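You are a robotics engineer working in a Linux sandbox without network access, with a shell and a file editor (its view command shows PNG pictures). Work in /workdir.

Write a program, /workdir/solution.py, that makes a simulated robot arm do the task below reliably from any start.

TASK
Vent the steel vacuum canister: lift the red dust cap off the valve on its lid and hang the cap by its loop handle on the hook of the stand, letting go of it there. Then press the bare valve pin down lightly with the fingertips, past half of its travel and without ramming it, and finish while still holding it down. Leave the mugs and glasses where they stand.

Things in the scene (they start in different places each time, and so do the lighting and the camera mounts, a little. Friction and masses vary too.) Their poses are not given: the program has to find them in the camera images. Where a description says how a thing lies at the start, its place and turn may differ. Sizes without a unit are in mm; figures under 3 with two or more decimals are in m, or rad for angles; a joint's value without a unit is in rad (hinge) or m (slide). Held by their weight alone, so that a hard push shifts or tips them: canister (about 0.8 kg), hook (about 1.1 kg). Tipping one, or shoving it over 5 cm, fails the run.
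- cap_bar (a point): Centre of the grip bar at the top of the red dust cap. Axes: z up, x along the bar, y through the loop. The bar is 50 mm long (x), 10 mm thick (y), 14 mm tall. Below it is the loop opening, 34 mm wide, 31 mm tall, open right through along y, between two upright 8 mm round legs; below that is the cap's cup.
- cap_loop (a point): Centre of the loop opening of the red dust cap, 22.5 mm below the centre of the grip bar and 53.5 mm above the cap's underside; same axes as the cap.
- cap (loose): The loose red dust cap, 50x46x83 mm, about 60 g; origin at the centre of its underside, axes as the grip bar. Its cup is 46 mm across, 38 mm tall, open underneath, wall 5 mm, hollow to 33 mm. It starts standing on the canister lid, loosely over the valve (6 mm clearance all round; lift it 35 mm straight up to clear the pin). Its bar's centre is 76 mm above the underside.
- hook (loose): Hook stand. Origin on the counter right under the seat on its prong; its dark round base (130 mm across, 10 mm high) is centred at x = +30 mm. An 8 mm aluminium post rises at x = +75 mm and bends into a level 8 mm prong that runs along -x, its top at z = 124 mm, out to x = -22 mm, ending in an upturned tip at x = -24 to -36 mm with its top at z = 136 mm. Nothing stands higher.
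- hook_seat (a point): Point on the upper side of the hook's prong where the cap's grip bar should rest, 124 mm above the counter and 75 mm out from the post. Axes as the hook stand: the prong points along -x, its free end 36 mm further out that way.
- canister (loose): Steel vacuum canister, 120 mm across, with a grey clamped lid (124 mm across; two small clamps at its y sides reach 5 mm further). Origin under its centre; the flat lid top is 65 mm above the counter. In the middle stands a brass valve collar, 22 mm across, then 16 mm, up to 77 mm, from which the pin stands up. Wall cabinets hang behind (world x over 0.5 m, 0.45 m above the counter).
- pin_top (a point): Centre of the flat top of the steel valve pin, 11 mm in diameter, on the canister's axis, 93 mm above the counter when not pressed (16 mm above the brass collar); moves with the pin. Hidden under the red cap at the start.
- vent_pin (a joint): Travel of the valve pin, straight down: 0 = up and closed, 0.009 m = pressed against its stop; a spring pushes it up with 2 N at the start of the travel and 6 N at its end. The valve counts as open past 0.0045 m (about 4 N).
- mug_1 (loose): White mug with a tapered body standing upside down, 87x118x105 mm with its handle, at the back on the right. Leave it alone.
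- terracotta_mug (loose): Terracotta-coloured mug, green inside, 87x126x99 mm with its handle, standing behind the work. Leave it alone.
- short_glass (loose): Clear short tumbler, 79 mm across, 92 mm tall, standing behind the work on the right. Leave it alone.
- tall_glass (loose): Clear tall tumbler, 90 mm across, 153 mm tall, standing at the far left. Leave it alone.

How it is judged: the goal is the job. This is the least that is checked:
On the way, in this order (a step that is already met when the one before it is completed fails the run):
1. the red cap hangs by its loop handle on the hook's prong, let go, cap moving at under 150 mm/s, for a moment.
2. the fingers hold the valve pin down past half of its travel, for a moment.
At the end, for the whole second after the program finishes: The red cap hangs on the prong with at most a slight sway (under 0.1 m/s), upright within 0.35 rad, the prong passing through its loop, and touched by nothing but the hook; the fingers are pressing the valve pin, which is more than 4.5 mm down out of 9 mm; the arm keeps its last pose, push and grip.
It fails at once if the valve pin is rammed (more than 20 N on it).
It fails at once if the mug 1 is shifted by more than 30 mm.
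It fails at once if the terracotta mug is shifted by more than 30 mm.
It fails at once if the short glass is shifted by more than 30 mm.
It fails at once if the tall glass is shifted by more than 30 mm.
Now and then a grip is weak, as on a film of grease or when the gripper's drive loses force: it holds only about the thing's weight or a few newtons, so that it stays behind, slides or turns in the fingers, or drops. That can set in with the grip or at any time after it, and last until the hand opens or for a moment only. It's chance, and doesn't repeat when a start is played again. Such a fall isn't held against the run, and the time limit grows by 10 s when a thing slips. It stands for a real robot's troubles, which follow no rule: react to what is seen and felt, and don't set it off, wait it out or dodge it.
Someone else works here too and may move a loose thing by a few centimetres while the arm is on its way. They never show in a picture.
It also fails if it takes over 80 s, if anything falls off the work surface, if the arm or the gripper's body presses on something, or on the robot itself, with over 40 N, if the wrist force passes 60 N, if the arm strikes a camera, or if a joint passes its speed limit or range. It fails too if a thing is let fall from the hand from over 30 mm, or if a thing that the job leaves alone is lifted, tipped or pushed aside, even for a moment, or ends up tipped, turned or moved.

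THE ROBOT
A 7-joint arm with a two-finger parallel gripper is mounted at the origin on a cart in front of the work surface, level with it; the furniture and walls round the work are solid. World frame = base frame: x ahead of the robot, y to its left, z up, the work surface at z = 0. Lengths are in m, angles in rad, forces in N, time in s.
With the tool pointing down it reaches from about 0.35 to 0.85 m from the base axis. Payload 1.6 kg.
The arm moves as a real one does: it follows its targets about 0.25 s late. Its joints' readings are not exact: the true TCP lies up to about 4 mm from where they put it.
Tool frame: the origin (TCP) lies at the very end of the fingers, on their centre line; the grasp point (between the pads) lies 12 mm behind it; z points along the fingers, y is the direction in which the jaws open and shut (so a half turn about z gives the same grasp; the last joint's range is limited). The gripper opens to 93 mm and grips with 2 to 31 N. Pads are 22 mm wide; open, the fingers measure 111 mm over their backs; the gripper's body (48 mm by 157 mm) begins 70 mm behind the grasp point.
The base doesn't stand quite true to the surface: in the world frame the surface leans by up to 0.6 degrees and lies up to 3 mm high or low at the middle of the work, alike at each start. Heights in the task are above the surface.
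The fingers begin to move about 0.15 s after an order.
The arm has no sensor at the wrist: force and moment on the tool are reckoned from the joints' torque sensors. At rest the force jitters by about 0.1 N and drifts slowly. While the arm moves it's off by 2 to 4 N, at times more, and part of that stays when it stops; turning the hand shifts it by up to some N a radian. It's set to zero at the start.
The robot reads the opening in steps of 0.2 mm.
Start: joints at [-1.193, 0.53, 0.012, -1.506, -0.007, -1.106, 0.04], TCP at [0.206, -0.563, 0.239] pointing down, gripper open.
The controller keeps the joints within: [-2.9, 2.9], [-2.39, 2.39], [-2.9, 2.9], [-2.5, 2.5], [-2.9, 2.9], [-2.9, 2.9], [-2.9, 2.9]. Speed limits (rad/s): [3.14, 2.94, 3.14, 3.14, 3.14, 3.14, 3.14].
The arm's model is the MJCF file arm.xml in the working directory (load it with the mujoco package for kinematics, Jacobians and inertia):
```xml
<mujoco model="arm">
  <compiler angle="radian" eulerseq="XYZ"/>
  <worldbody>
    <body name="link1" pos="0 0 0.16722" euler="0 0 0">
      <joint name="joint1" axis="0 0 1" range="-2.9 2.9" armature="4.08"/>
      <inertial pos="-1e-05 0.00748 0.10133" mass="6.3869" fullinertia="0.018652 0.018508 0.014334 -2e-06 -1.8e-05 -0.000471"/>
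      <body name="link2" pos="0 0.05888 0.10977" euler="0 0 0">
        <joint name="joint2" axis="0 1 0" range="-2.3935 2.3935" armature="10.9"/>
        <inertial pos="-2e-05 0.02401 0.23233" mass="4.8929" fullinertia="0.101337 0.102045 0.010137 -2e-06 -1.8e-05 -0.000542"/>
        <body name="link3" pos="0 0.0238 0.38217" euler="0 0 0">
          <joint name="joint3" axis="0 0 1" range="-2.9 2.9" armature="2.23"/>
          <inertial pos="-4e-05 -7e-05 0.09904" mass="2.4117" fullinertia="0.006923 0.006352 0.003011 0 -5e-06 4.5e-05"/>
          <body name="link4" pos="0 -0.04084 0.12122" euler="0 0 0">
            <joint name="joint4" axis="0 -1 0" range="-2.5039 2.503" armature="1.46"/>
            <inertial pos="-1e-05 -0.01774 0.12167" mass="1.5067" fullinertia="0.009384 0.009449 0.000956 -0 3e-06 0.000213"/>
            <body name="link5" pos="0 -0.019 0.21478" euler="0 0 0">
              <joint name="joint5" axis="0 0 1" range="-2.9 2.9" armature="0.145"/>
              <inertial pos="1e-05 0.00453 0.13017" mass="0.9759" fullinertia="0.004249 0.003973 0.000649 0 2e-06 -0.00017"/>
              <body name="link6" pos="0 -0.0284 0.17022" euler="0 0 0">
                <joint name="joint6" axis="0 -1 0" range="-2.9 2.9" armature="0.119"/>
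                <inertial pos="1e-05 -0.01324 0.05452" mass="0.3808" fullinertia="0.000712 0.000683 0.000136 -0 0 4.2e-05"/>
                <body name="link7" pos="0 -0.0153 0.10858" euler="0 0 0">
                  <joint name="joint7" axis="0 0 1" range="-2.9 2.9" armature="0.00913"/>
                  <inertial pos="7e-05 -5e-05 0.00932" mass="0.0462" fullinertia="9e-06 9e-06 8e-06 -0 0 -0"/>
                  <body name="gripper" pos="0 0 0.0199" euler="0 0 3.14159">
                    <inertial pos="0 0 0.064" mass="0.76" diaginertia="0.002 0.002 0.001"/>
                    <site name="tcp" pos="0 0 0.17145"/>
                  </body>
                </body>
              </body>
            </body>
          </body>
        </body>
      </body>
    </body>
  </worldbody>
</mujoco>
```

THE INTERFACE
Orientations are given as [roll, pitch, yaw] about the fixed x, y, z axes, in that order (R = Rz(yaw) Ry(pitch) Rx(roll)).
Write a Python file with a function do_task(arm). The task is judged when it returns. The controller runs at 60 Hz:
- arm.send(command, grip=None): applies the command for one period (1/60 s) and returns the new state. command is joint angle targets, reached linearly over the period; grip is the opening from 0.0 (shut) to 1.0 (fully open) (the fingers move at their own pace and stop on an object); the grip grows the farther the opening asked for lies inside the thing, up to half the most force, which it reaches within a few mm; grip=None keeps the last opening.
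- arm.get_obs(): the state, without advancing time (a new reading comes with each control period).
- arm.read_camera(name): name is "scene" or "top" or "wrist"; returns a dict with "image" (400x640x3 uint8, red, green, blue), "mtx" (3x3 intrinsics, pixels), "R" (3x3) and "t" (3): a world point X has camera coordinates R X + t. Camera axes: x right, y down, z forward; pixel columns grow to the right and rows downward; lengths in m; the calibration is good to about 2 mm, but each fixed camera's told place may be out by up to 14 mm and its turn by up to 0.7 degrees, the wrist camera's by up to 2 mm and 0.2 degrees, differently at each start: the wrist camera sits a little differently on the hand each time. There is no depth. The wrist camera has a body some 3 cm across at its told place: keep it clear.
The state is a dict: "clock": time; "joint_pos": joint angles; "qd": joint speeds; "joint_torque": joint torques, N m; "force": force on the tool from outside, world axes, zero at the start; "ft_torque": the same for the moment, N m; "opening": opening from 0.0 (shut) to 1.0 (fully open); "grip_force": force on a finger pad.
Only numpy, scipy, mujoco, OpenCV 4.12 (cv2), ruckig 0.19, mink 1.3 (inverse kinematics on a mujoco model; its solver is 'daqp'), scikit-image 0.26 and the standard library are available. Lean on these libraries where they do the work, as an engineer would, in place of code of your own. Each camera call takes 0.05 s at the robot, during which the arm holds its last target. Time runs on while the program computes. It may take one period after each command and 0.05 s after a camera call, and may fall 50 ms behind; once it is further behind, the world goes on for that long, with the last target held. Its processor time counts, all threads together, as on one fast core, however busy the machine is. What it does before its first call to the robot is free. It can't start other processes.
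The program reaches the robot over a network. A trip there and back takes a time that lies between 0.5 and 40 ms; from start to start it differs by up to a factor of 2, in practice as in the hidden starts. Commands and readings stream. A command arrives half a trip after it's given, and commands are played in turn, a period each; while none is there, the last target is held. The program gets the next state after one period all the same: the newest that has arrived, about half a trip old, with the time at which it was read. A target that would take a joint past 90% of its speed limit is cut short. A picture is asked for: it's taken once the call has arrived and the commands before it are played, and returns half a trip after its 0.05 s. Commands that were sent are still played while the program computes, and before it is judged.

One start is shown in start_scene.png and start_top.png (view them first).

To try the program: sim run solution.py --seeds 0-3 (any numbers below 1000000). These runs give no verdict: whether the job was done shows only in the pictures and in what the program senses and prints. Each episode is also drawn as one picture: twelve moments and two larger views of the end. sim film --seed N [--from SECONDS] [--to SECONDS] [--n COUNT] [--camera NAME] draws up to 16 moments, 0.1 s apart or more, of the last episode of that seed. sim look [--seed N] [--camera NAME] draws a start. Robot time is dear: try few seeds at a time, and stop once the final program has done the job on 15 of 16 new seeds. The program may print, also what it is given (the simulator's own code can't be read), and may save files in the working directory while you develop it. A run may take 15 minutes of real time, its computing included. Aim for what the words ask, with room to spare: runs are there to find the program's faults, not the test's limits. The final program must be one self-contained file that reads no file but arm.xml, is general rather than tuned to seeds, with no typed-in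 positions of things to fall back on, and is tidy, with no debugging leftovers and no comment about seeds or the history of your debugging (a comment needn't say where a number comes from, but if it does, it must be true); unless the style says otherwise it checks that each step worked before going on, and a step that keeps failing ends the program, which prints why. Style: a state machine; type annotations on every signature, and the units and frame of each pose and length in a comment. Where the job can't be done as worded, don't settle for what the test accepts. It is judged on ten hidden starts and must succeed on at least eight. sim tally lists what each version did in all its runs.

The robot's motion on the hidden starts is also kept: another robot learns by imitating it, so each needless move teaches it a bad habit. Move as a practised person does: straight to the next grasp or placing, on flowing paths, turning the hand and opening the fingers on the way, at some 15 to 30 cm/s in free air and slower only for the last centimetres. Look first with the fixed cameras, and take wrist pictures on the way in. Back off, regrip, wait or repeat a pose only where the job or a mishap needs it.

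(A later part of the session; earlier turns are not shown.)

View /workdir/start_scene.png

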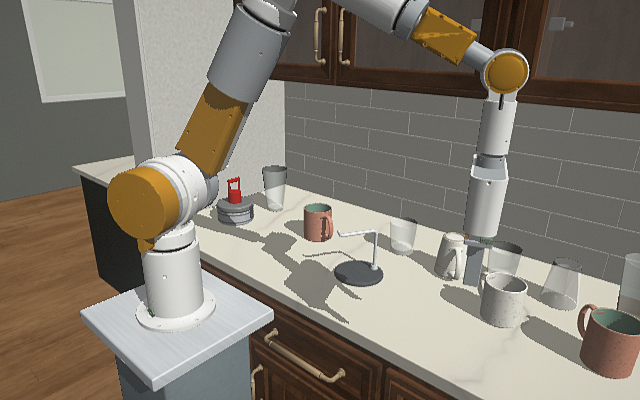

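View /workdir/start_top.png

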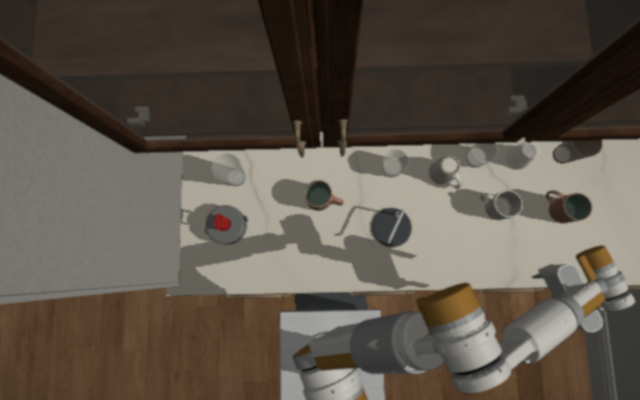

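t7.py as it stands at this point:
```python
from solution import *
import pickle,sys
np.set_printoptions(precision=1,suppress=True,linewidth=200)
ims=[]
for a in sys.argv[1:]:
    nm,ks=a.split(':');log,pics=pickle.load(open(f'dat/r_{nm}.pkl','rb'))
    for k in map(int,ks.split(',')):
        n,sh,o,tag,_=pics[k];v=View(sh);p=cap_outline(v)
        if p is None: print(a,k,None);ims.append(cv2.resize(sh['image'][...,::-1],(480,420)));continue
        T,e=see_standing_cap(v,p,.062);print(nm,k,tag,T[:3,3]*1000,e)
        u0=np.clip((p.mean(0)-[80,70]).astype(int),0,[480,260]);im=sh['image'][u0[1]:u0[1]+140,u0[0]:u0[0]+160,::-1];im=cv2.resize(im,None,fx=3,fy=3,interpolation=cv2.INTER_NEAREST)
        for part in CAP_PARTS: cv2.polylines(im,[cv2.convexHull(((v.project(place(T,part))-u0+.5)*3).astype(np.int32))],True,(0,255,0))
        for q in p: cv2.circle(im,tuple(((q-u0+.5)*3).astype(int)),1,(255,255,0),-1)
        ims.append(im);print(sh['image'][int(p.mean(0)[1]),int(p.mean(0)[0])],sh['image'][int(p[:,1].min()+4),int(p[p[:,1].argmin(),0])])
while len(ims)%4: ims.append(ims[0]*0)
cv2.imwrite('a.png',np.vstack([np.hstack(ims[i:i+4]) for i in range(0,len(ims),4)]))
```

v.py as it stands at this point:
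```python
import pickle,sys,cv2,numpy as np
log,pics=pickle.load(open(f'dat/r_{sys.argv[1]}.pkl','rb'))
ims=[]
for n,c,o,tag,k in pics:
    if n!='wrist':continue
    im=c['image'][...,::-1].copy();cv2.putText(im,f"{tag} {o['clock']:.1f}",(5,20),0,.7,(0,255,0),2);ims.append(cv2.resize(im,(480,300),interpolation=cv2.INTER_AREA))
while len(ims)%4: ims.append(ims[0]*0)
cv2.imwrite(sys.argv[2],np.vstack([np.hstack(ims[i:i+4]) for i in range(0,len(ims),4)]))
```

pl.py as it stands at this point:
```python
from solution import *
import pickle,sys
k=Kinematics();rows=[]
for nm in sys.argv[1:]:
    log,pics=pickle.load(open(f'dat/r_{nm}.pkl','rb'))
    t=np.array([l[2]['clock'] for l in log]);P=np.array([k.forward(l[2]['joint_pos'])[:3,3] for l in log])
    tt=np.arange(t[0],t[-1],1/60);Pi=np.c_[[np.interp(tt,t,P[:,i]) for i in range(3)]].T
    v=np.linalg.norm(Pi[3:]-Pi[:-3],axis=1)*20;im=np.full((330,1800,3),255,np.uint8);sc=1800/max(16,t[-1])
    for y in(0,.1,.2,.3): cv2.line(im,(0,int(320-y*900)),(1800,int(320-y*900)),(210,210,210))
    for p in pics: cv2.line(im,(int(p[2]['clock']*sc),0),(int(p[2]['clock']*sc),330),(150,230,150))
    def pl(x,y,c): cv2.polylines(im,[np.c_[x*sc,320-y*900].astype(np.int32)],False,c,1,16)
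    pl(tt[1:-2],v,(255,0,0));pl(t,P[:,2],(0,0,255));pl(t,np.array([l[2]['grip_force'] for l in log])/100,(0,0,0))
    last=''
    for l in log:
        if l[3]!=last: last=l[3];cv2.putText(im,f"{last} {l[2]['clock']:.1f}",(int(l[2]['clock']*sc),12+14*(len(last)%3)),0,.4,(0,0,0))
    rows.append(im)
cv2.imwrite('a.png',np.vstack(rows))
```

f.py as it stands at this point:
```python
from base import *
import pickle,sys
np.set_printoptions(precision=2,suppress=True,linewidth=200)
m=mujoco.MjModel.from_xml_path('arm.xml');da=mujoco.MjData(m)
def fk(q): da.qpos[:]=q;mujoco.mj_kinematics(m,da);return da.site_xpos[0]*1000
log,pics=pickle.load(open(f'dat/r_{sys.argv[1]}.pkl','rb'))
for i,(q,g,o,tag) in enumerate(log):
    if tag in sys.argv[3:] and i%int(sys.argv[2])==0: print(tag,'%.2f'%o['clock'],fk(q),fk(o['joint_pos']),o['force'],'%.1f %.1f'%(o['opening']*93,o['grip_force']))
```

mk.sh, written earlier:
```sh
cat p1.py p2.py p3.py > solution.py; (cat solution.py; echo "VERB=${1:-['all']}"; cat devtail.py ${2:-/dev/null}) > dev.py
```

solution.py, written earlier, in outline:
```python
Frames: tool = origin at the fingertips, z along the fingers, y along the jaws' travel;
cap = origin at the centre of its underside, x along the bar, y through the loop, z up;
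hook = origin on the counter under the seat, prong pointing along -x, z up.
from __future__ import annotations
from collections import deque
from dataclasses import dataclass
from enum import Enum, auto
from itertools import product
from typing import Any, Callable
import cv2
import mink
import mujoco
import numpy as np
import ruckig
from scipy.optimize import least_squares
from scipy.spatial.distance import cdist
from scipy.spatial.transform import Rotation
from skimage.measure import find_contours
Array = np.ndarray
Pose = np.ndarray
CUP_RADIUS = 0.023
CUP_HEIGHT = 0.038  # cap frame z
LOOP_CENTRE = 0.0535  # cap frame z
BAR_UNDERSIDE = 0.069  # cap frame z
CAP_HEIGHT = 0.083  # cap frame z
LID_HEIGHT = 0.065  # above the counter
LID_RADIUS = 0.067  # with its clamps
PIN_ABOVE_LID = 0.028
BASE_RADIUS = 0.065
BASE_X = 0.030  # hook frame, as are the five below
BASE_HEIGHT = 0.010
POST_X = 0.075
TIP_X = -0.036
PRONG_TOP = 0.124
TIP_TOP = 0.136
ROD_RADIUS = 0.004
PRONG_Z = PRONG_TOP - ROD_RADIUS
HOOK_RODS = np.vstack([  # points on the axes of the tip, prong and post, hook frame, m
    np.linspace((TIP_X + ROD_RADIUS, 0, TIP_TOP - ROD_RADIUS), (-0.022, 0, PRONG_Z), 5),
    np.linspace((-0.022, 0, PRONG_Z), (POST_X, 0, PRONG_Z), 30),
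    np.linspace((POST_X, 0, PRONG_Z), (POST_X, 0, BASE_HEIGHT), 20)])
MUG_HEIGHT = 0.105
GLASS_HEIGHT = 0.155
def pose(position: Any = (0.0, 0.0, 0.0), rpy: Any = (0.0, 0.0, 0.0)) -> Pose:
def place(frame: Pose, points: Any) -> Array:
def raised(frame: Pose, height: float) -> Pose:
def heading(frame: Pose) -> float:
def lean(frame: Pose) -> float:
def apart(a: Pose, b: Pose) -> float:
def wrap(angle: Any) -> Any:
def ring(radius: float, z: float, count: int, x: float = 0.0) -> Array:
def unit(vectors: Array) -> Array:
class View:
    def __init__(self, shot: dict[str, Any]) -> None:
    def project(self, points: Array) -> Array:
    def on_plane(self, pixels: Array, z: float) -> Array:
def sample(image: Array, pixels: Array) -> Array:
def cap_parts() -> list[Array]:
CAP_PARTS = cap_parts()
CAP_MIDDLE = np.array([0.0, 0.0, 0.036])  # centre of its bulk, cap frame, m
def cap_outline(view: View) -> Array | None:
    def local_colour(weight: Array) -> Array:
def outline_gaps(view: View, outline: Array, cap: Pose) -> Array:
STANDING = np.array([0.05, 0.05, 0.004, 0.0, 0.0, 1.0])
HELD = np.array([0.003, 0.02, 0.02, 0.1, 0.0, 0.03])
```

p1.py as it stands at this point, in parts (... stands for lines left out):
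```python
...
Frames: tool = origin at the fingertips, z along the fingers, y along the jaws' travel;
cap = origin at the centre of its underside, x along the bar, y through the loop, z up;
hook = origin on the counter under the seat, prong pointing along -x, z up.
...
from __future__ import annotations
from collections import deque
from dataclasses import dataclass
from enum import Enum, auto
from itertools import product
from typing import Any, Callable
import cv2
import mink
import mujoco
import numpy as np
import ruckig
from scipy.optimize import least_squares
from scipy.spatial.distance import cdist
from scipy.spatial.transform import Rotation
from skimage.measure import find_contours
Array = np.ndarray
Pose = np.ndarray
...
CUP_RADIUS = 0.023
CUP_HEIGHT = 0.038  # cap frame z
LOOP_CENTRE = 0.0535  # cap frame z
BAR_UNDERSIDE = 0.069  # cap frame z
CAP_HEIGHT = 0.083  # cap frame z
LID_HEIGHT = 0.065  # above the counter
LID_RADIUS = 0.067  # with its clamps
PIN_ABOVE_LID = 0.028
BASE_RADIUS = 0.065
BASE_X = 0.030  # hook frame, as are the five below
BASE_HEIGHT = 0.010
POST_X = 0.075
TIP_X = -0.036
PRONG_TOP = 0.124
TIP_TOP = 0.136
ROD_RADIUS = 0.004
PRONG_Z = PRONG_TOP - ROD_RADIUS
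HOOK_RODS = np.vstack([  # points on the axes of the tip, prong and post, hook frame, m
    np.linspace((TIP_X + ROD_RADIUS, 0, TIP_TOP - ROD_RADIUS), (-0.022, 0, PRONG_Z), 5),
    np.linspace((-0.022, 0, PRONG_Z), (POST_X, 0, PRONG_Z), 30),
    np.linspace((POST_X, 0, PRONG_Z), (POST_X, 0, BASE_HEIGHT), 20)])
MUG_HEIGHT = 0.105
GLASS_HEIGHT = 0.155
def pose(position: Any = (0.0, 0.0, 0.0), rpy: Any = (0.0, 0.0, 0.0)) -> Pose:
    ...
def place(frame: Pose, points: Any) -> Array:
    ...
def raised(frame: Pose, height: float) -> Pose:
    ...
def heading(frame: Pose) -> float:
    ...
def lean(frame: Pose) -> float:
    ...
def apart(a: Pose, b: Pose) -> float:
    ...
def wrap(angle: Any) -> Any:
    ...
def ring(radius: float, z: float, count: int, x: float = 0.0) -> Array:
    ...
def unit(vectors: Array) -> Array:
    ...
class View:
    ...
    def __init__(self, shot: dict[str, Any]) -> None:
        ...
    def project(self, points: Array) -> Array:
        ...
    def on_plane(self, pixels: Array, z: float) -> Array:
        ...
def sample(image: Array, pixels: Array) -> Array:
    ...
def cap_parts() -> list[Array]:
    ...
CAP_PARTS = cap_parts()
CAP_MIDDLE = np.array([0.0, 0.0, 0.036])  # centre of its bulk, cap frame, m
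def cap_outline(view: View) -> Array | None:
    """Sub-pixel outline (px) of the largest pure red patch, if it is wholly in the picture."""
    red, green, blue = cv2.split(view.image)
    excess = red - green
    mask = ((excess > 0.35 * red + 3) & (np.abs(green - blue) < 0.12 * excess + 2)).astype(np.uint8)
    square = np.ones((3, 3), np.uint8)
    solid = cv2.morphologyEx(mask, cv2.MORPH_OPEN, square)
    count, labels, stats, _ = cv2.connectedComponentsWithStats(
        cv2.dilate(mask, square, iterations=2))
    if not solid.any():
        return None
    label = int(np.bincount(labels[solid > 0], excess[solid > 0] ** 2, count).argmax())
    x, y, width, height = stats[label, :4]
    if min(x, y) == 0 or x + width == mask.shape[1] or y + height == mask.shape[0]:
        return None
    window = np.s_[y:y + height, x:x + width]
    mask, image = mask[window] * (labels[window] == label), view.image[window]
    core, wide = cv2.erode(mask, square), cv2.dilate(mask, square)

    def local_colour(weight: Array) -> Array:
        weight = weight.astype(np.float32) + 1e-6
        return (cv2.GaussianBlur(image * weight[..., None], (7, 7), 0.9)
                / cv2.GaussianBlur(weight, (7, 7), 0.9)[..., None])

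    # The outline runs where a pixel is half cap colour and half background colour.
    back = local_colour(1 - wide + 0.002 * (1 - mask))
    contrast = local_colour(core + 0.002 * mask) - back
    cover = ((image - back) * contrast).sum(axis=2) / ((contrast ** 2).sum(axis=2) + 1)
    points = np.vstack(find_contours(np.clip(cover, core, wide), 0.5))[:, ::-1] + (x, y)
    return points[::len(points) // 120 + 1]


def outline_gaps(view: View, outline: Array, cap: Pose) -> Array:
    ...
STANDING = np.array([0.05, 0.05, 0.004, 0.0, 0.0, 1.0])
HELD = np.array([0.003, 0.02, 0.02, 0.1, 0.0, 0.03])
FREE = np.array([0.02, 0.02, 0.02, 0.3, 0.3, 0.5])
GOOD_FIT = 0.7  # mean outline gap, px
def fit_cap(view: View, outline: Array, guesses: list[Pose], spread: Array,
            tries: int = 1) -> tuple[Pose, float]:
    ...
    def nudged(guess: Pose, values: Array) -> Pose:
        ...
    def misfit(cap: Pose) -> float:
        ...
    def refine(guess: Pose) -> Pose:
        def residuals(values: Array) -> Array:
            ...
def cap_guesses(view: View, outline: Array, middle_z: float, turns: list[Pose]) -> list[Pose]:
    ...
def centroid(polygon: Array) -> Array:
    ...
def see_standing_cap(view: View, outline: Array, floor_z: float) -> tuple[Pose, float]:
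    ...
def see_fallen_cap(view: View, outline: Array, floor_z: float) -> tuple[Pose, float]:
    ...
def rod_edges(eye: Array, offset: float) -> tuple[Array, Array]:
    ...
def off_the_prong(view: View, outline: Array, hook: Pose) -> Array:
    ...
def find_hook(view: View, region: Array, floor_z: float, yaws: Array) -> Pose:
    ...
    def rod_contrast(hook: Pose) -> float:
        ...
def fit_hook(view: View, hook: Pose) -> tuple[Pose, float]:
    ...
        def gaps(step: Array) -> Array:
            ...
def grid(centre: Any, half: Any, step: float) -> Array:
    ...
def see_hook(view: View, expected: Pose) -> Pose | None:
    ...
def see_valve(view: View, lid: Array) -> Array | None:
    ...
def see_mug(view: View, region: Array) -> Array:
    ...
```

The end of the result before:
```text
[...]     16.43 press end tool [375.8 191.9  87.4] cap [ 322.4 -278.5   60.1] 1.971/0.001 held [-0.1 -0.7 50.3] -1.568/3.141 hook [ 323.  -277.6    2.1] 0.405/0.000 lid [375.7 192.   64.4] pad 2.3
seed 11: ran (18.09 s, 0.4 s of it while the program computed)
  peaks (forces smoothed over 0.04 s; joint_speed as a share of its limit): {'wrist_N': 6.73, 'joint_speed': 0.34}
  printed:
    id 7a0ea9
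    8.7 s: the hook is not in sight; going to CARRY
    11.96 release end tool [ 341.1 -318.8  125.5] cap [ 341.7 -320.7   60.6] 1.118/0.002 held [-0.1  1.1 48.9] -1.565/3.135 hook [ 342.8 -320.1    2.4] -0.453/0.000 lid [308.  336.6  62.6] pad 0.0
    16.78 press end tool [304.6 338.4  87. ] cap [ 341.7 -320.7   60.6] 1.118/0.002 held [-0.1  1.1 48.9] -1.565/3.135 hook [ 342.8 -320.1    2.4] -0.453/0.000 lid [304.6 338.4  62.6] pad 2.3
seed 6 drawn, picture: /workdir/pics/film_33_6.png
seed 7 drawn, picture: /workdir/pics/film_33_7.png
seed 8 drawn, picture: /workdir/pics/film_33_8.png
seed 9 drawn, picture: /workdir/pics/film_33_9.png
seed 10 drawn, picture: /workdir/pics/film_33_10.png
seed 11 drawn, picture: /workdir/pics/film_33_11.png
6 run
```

```bash
cd /workdir; python t7.py d446b5:3,4,5,6,7,8,9,10,11,12,13,14; cp a.png c.png; python v.py 7a0ea9 b.png; python pl.py 57ad95 a2c3ae 13606a 7a0ea9;  python f.py 13606a 3 grip check_grip set_down reach| awk '$2>4.4 && $2<7.2' | cut -c1-120
```

View /workdir/c.png

View /workdir/b.png

View /workdir/a.png

```text
d446b5 3 reach [ 358.6 -227.6   63.3] 1.125771647898452
[117  35  34] [47 28 27]
d446b5 4 reach [ 356.9 -229.3   65. ] 1.1502609955491303
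[113  35  33] [42 25 25]
d446b5 5 reach [ 355.8 -231.4   67.1] 1.1777155669968637
[94 30 29] [40 22 22]
d446b5 6 find_cap [ 355.7 -231.2   66.3] 1.2359988460031406
[116  34  32] [39 22 21]
d446b5 7 find_cap [ 355.8 -232.5   67.1] 1.2569144984393006
[63 26 26] [75 29 28]
d446b5 8 find_cap [ 355.8 -232.5   67.3] 1.2346077557292796
[63 27 27] [75 29 28]
d446b5 9 find_cap [ 354.9 -233.9   66.4] 0.4799125103394198
[105  29  28] [46 27 26]
d446b5 10 find_cap [ 354.9 -234.    66.4] 0.48147786800006526
[118  32  31] [45 26 25]
d446b5 11 reach [ 354.8 -232.2   64.9] 1.1082168112118025
[61 25 24] [127  39  37]
d446b5 12 reach [ 355.4 -232.    66.3] 1.2489328079034345
[62 26 25] [39 21 21]
d446b5 13 reach [ 355.9 -232.2   67.6] 1.18419034912466
[118  35  33] [40 22 22]
d446b5 14 find_cap [ 355.9 -232.1   67.9] 1.2276535513710654
[117  34  33] [40 23 23]
grip 4.42 [376.21 190.08 114.42] [375.56 190.03 116.59] [ 4.13 -2.32  0.5 ] 74.0 0.0
grip 4.47 [376.21 190.08 114.42] [375.83 190.2  115.98] [ 4.19 -2.44  0.61] 74.0 0.0
grip 4.53 [376.21 190.08 114.42] [376.1  190.34 115.76] [ 3.99 -2.54  0.75] 74.0 0.0
grip 4.58 [376.21 190.08 114.42] [376.28 190.45 115.67] [ 3.6  -2.72  0.92] 73.6 0.0
grip 4.62 [376.21 190.08 114.42] [376.37 190.5  115.57] [ 3.69 -2.63  0.58] 65.8 0.0
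grip 4.67 [376.21 190.08 114.42] [376.38 190.51 115.42] [ 3.49 -2.66  0.57] 53.3 0.0
grip 4.72 [376.21 190.08 114.45] [376.42 190.52 115.31] [ 3.5  -2.68  4.74] 49.5 15.5
grip 4.78 [376.21 190.08 114.99] [376.46 190.54 115.25] [ 3.31 -2.42  7.55] 49.5 15.5
grip 4.83 [376.21 190.08 116.79] [376.45 190.54 115.24] [ 3.2  -2.5   7.84] 49.5 15.5
grip 4.88 [376.21 190.08 120.54] [376.46 190.55 115.24] [ 3.22 -2.49  7.84] 49.5 15.5
check_grip 4.92 [376.21 190.08 124.29] [376.37 190.52 115.19] [ 3.45 -2.42 -0.24] 49.6 5.9
check_grip 4.97 [376.21 190.08 124.29] [375.76 190.14 115.39] [ 3.68 -1.72 -0.94] 49.6 4.9
check_grip 5.03 [376.21 190.08 124.29] [374.87 189.58 116.41] [ 3.42 -2.5  -1.39] 49.6 4.8
check_grip 5.08 [376.21 190.08 124.29] [374.86 189.52 118.28] [ 3.39 -2.34 -1.7 ] 49.8 4.8
check_grip 5.12 [376.21 190.08 124.29] [375.39 189.78 120.36] [ 2.76 -2.04 -1.47] 49.8 4.8
check_grip 5.24 [376.21 190.08 124.29] [376.25 190.21 123.45] [ 2.67 -2.6  -1.54] 49.8 4.8
check_grip 5.29 [376.21 190.08 124.29] [376.24 190.19 123.86] [ 2.66 -2.63 -1.91] 49.8 4.8
check_grip 5.34 [376.21 190.08 124.29] [376.17 190.12 123.96] [ 2.99 -2.51 -1.9 ] 49.8 4.8
check_grip 5.39 [376.21 190.08 124.29] [376.15 190.08 124.01] [ 2.97 -2.45 -2.05] 49.8 4.8
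set_down 5.51 [376.21 190.08 124.29] [376.14 190.05 124.08] [ 3.1  -2.27 -1.83] 49.8 4.8
set_down 5.56 [376.21 190.08 124.29] [376.14 190.05 124.1 ] [ 2.94 -2.32 -1.86] 49.8 4.8
set_down 5.61 [376.21 190.08 124.29] [376.14 190.04 124.11] [ 2.98 -2.31 -1.79] 49.8 4.8
set_down 5.66 [376.21 190.08 124.29] [376.15 190.05 124.13] [ 2.84 -2.31 -1.37] 52.0 0.0
set_down 5.71 [376.21 190.08 124.29] [376.15 190.07 124.14] [ 2.88 -2.33 -1.31] 62.0 0.0
reach 5.88 [376.03 189.95 124.25] [376.18 190.07 124.16] [ 2.74 -2.3  -1.46] 73.6 0.0
reach 5.99 [375.66 189.71 122.05] [376.2  190.06 124.25] [ 2.99 -2.23 -1.4 ] 74.0 0.0
grip 6.11 [375.64 189.68 117.91] [376.49 190.08 124.3 ] [ 2.84 -2.45 -1.42] 74.0 0.0
grip 6.16 [375.65 189.69 115.77] [376.81 190.21 124.16] [ 3.03 -2.36 -1.13] 74.0 0.0
grip 6.21 [375.66 189.69 114.76] [376.92 190.26 123.5 ] [ 2.79 -1.82 -0.77] 74.0 0.0
grip 6.26 [375.66 189.69 114.59] [376.79 190.19 122.08] [ 2.56 -1.24 -0.62] 74.0 0.0
grip 6.31 [375.66 189.69 114.59] [376.42 189.99 120.17] [ 3.09 -1.56 -0.33] 74.0 0.0
grip 6.36 [375.66 189.69 114.59] [375.99 189.73 118.23] [ 3.36 -1.31  0.31] 74.0 0.0
grip 6.41 [375.66 189.69 114.59] [375.66 189.55 116.66] [ 3.01 -0.88  0.68] 74.0 0.0
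grip 6.46 [375.66 189.69 114.59] [375.53 189.46 115.63] [ 3.11 -0.93  0.93] 74.0 0.0
grip 6.51 [375.66 189.69 114.59] [375.54 189.47 115.1 ] [ 3.05 -1.1   1.2 ] 74.0 0.0
grip 6.56 [375.66 189.69 114.59] [375.64 189.54 114.91] [ 3.22 -1.15  1.46] 73.6 0.0
grip 6.61 [375.66 189.69 114.59] [375.73 189.57 114.87] [ 3.28 -1.12  1.59] 65.8 0.0
grip 6.66 [375.66 189.69 114.59] [375.78 189.61 114.84] [ 3.24 -1.28  1.39] 53.3 0.0
grip 6.71 [375.66 189.69 114.63] [375.81 189.61 114.83] [ 3.14 -1.32  2.34] 49.5 15.5
grip 6.76 [375.66 189.69 115.17] [375.81 189.63 114.83] [ 2.97 -1.21  2.6 ] 49.5 15.5
grip 6.81 [375.66 189.69 116.96] [375.81 189.63 114.82] [ 2.94 -1.2   2.9 ] 49.5 15.5
grip 6.86 [375.66 189.69 120.72] [375.82 189.64 114.82] [ 2.92 -1.2   2.89] 49.5 15.5
grip 6.91 [375.66 189.69 126.72] [375.79 189.62 114.85] [ 3.3  -1.14  1.67] 49.5 15.5
grip 6.96 [375.66 189.69 134.74] [375.22 189.28 115.22] [ 3.3  -1.16 -0.14] 49.5 15.5
grip 7.01 [375.66 189.69 144.1 ] [374.25 188.74 116.53] [ 3.2  -1.51 -1.2 ] 49.5 15.5
grip 7.06 [375.66 189.69 154.04] [373.81 188.49 119.48] [ 3.46 -1.81 -2.4 ] 49.5 15.5
grip 7.11 [375.66 189.69 164.01] [373.96 188.58 124.34] [ 3.47 -2.7  -2.58] 49.5 15.5
```

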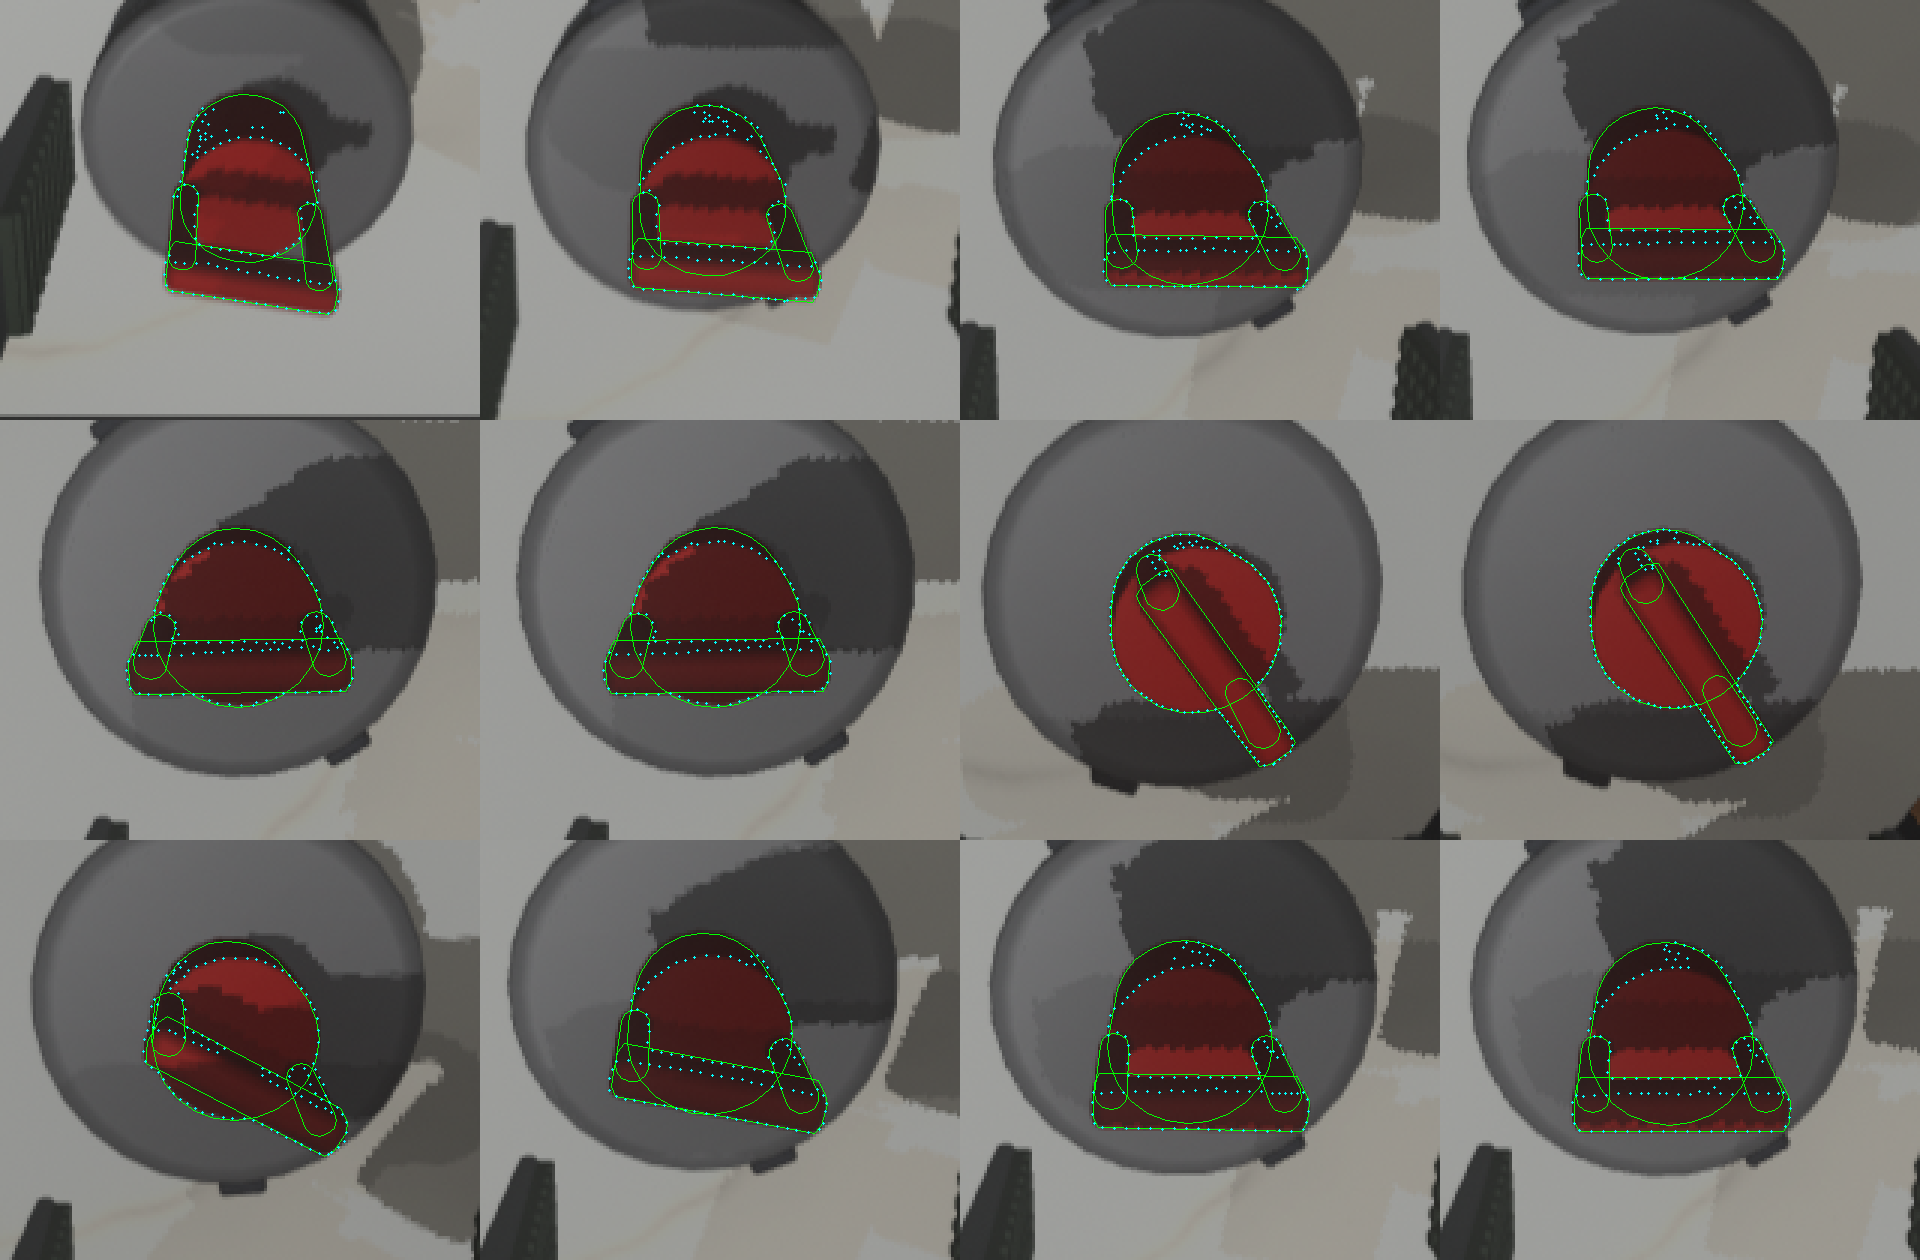

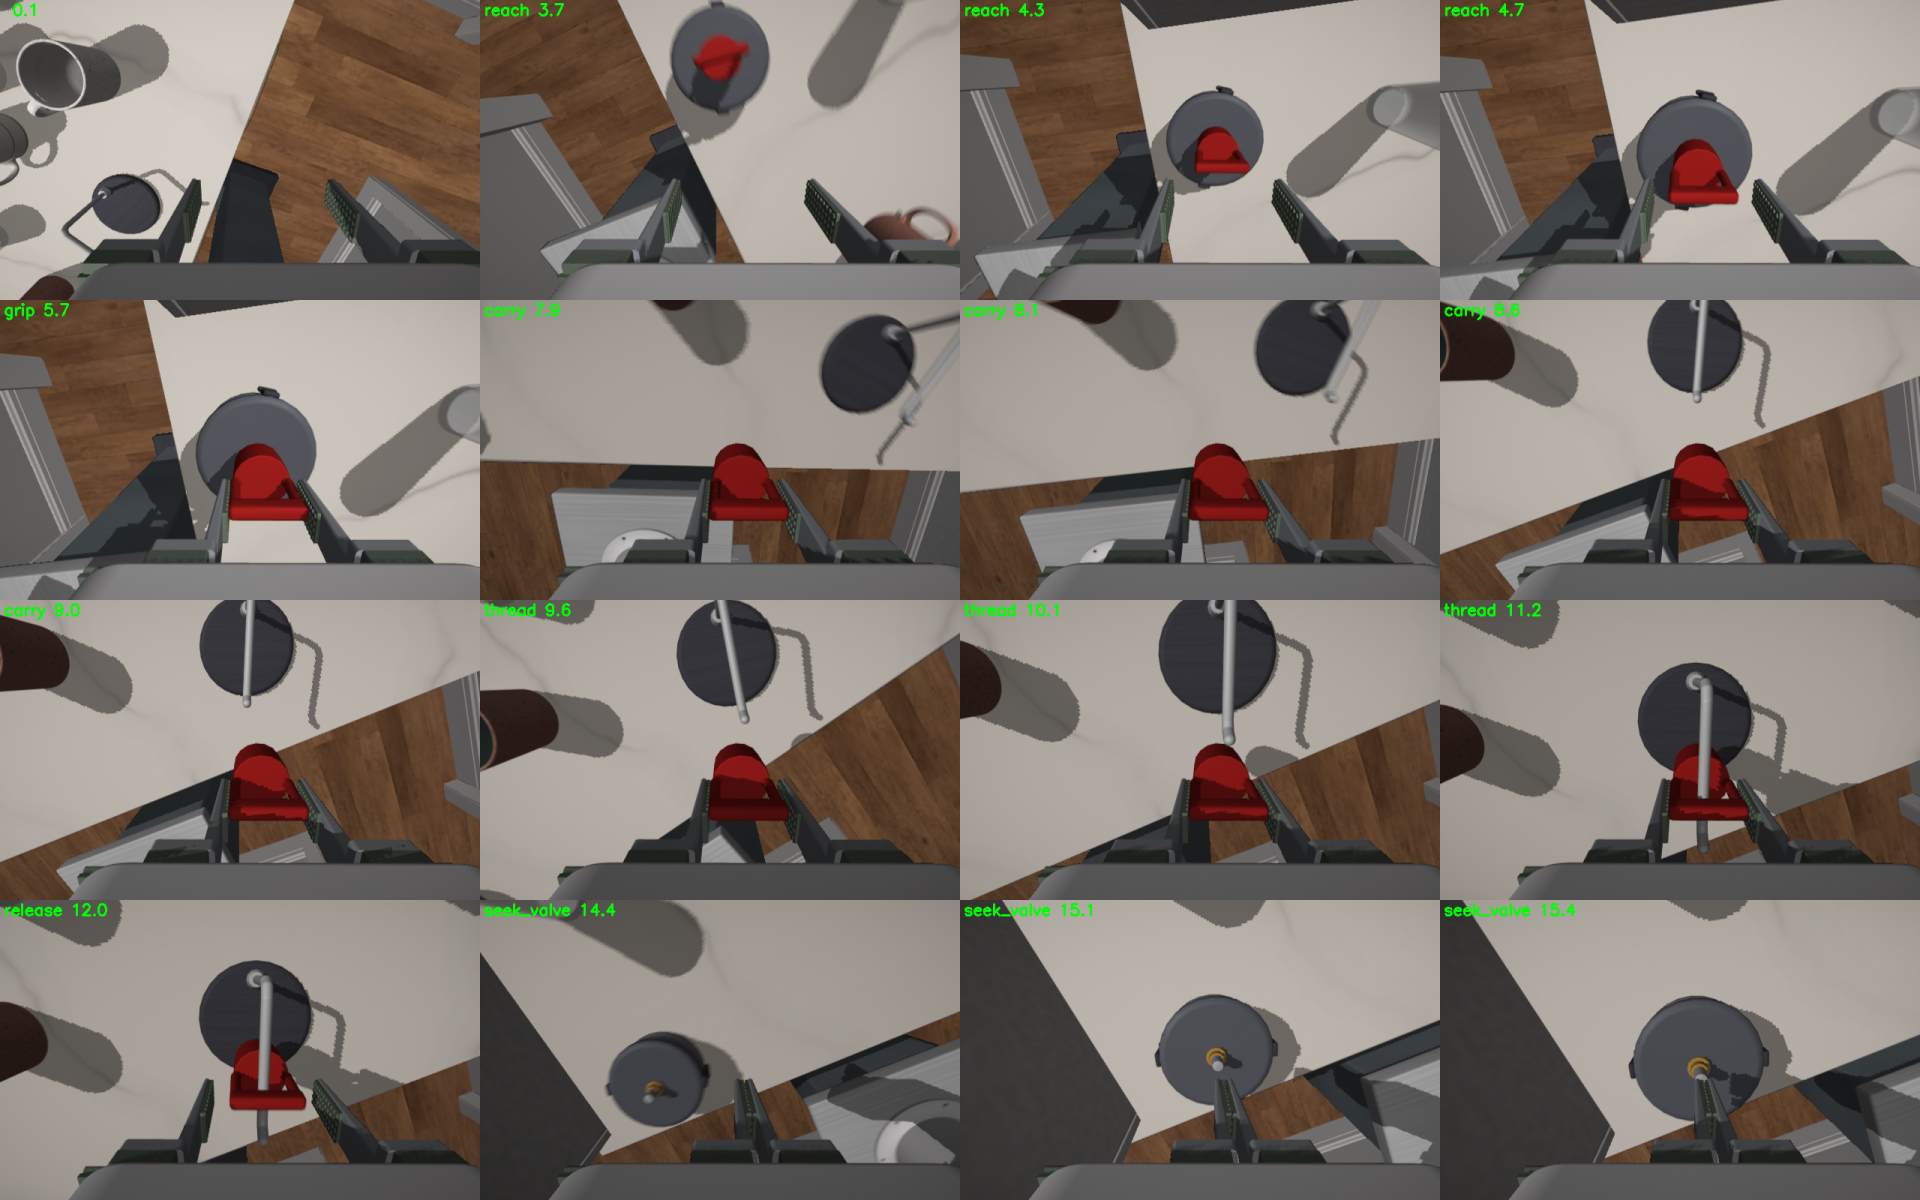

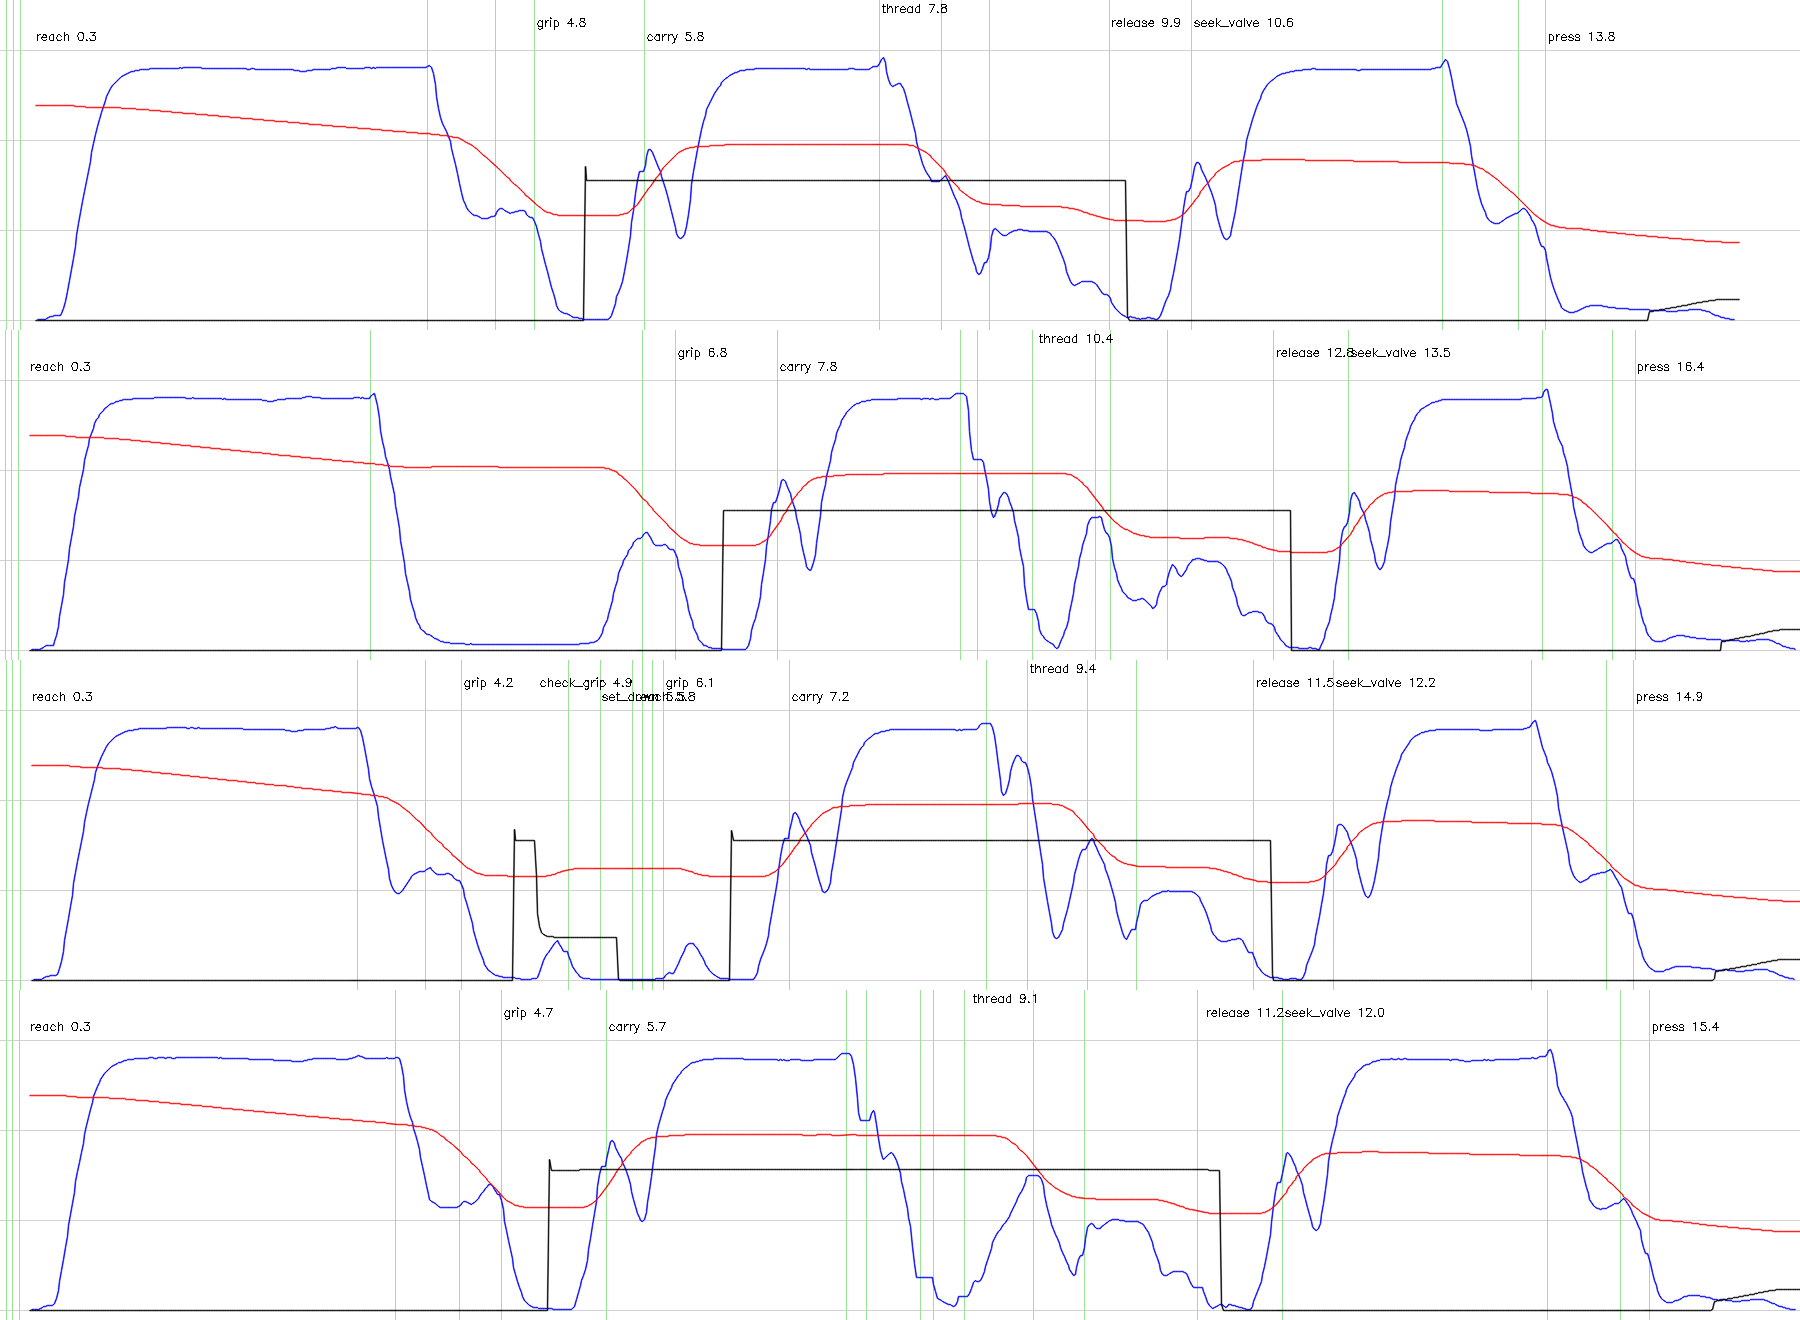

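```bash
cd /workdir; python - <<'E'
def rep(s,a,b):
    assert s.count(a)==1,(s.count(a),a);return s.replace(a,b)
s=open('p1.py').read()
s=rep(s,'''    mask = ((excess > 0.35 * red + 3) & (np.abs(green - blue) < 0.12 * excess + 2)).astype(np.uint8)
''','''    black = np.percentile(green[::4, ::4], 0.2)  # haze lifts the darkest tones
    mask = ((excess > 0.33 * (red - black) + 4)
            & (np.abs(green - blue) < 0.12 * excess + 2)).astype(np.uint8)
''')
open('p1.py','w').write(s)
E
sh mk.sh; cat > t10.py <<'E'
from solution import *
import pickle,glob,time,sys
np.set_printoptions(precision=1,suppress=True,linewidth=200)
def S(T): return f"{T[:3,3]*1000} {wrap(2*heading(T))/2:.2f}"
for f in sorted(glob.glob('dat/r_*.pkl')):
    log,pics=pickle.load(open(f,'rb'));print(f)
    for k,(n,sh,o,tag,_) in enumerate(pics[:9]):
        if tag not in('reach','survey') : continue
        v=View(sh);p=cap_outline(v)
        if p is None: print('  ',k,n,None);continue
        T,e=see_standing_cap(v,p,.065);print('  ',k,n,S(T),round(e,2),np.percentile(v.image[...,1],.2))
E
OMP_NUM_THREADS=1 python t10.py; python t7.py a2c3ae:3,4 d446b5:3,4,5,7 7a0ea9:3 57ad95:3
```

View /workdir/a.png

```text
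dat/r_13606a.pkl
   1 top [377.7 194.9  64. ] -0.05 0.23 12.0
   2 scene [398.5 210.8  70.1] -0.13 0.22 25.0
   3 wrist [376.3 191.   63.4] -0.07 0.23 10.0
   4 wrist [375.9 190.4  64.2] -0.07 0.33 8.0
   5 wrist [376.2 190.1  64.5] -0.06 0.35 8.0
dat/r_3036b0.pkl
dat/r_398153.pkl
   1 top [ 437.2 -203.8   64.2] -0.06 0.17 11.0
   2 scene [ 430.2 -186.8   64.4] -0.07 0.2 11.0
   3 wrist [ 437.6 -188.2   68.8] -0.09 0.48 7.0
   4 wrist [ 437.1 -188.7   69.3] -0.09 0.22 6.0
   5 wrist [ 436.6 -188.5   68.6] -0.09 0.18 6.0
   6 wrist [ 436.6 -188.8   69.1] -0.08 0.27 6.0
dat/r_540cc1.pkl
   1 top [ 442.9 -282.3   64.5] -0.71 0.14 5.0
   2 scene [ 430.7 -282.5   64.5] -0.72 0.28 19.0
   3 wrist [ 440.8 -278.8   70.2] -0.70 0.19 4.0
   4 wrist [ 440.2 -278.5   69.3] -0.71 0.21 3.0
   5 wrist [ 440.2 -278.8   69.6] -0.71 0.25 4.0
dat/r_57ad95.pkl
   1 top [415.  337.5  63.6] -0.67 0.39 7.0
   2 scene [425.3 365.8  68.1] -0.69 0.21 19.0
   3 wrist [417.4 342.9  64.1] -0.72 0.2 13.0
   4 wrist [416.8 342.4  64.3] -0.70 0.31 5.0
   5 wrist [417.1 342.4  65.6] -0.69 0.35 4.0
dat/r_63af45.pkl
   1 top [ 299.9 -288.5   63.9] -0.27 0.27 7.0
   2 scene [ 308.1 -285.4   64.1] -0.19 0.2 5.0
   3 wrist [ 305.7 -290.2   69.4] -0.19 0.2 6.0
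   4 wrist [ 304.3 -289.8   68.6] -0.20 0.24 7.0
   5 wrist [ 304.3 -290.1   69.1] -0.19 0.28 5.0
dat/r_7a0ea9.pkl
   1 top [291.4 336.5  63.7] -0.13 0.26 9.0
   2 scene None
   3 wrist [307.4 339.5  74.3] -0.14 0.61 21.0
   4 wrist [308.2 337.   62.3] -0.15 0.3 16.0
   5 wrist [308.  336.6  62.7] -0.13 0.3 13.0
dat/r_94dac3.pkl
   1 top [405.2 252.1  64.3] -0.01 0.2 8.0
   2 scene [393.  264.2  65.4] -0.08 0.25 12.0
   3 wrist [393.4 248.9  64.2] -0.09 0.28 13.0
   4 wrist [393.  247.7  64. ] -0.09 0.29 9.0
   5 wrist [393.1 247.5  64.3] -0.07 0.3 8.0
dat/r_a2c3ae.pkl
   1 top [386.5 325.7  64.3] 0.28 0.24 9.0
   2 scene [390.3 320.5  65.2] 0.31 0.34 25.0
   3 wrist [383.3 337.6  64.5] 0.23 0.26 6.0
   4 wrist [382.8 334.   64.6] 0.24 0.28 6.0
   5 wrist [382.9 333.7  65. ] 0.25 0.32 6.0
dat/r_d446b5.pkl
   1 top [ 367.8 -230.4   64.4] -0.36 0.21 7.0
   2 scene [ 359.4 -222.7   68.8] -0.43 0.19 5.0
   3 wrist [ 357.4 -232.    69.3] -0.42 0.23 22.0
   4 wrist [ 356.5 -232.4   70.4] -0.43 0.26 22.0
   5 wrist [ 355.8 -232.8   70.3] -0.42 0.21 20.0
dat/r_f227d5.pkl
dat/r_f51398.pkl
   1 top [421.6 176.3  64.1] -0.39 0.2 8.0
   2 scene [415.4 173.1  68.4] -0.38 0.19 17.0
   3 wrist [431.8 176.1  62.9] -0.39 0.28 22.0
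   4 wrist [431.1 176.   62.8] -0.39 0.3 15.0
   5 wrist [431.3 176.   63.5] -0.38 0.33 13.0
a2c3ae 3 reach [383.3 337.7  64.3] 0.2604582937944435
[157  27  24] [45  7  6]
a2c3ae 4 reach [382.8 333.9  64.4] 0.27937387571081523
[105  18  16] [46  7  6]
d446b5 3 reach [ 357.4 -232.    69.3] 0.2312623039594196
[117  35  33] [44 27 27]
d446b5 4 reach [ 356.5 -232.4   70.4] 0.2577822248502304
[118  35  34] [42 24 24]
d446b5 5 reach [ 355.8 -232.8   70.3] 0.20737916294472233
[94 30 29] [40 23 23]
d446b5 7 find_cap [ 355.4 -233.3   69.6] 0.2894486931125927
[63 27 26] [42 26 25]
7a0ea9 3 reach [307.3 339.5  74.4] 0.6136727369232358
[123  23  22] [124  62  65]
57ad95 3 reach [417.3 342.9  63.9] 0.1967340350334041
[124  24  22] [123  29  26]
```

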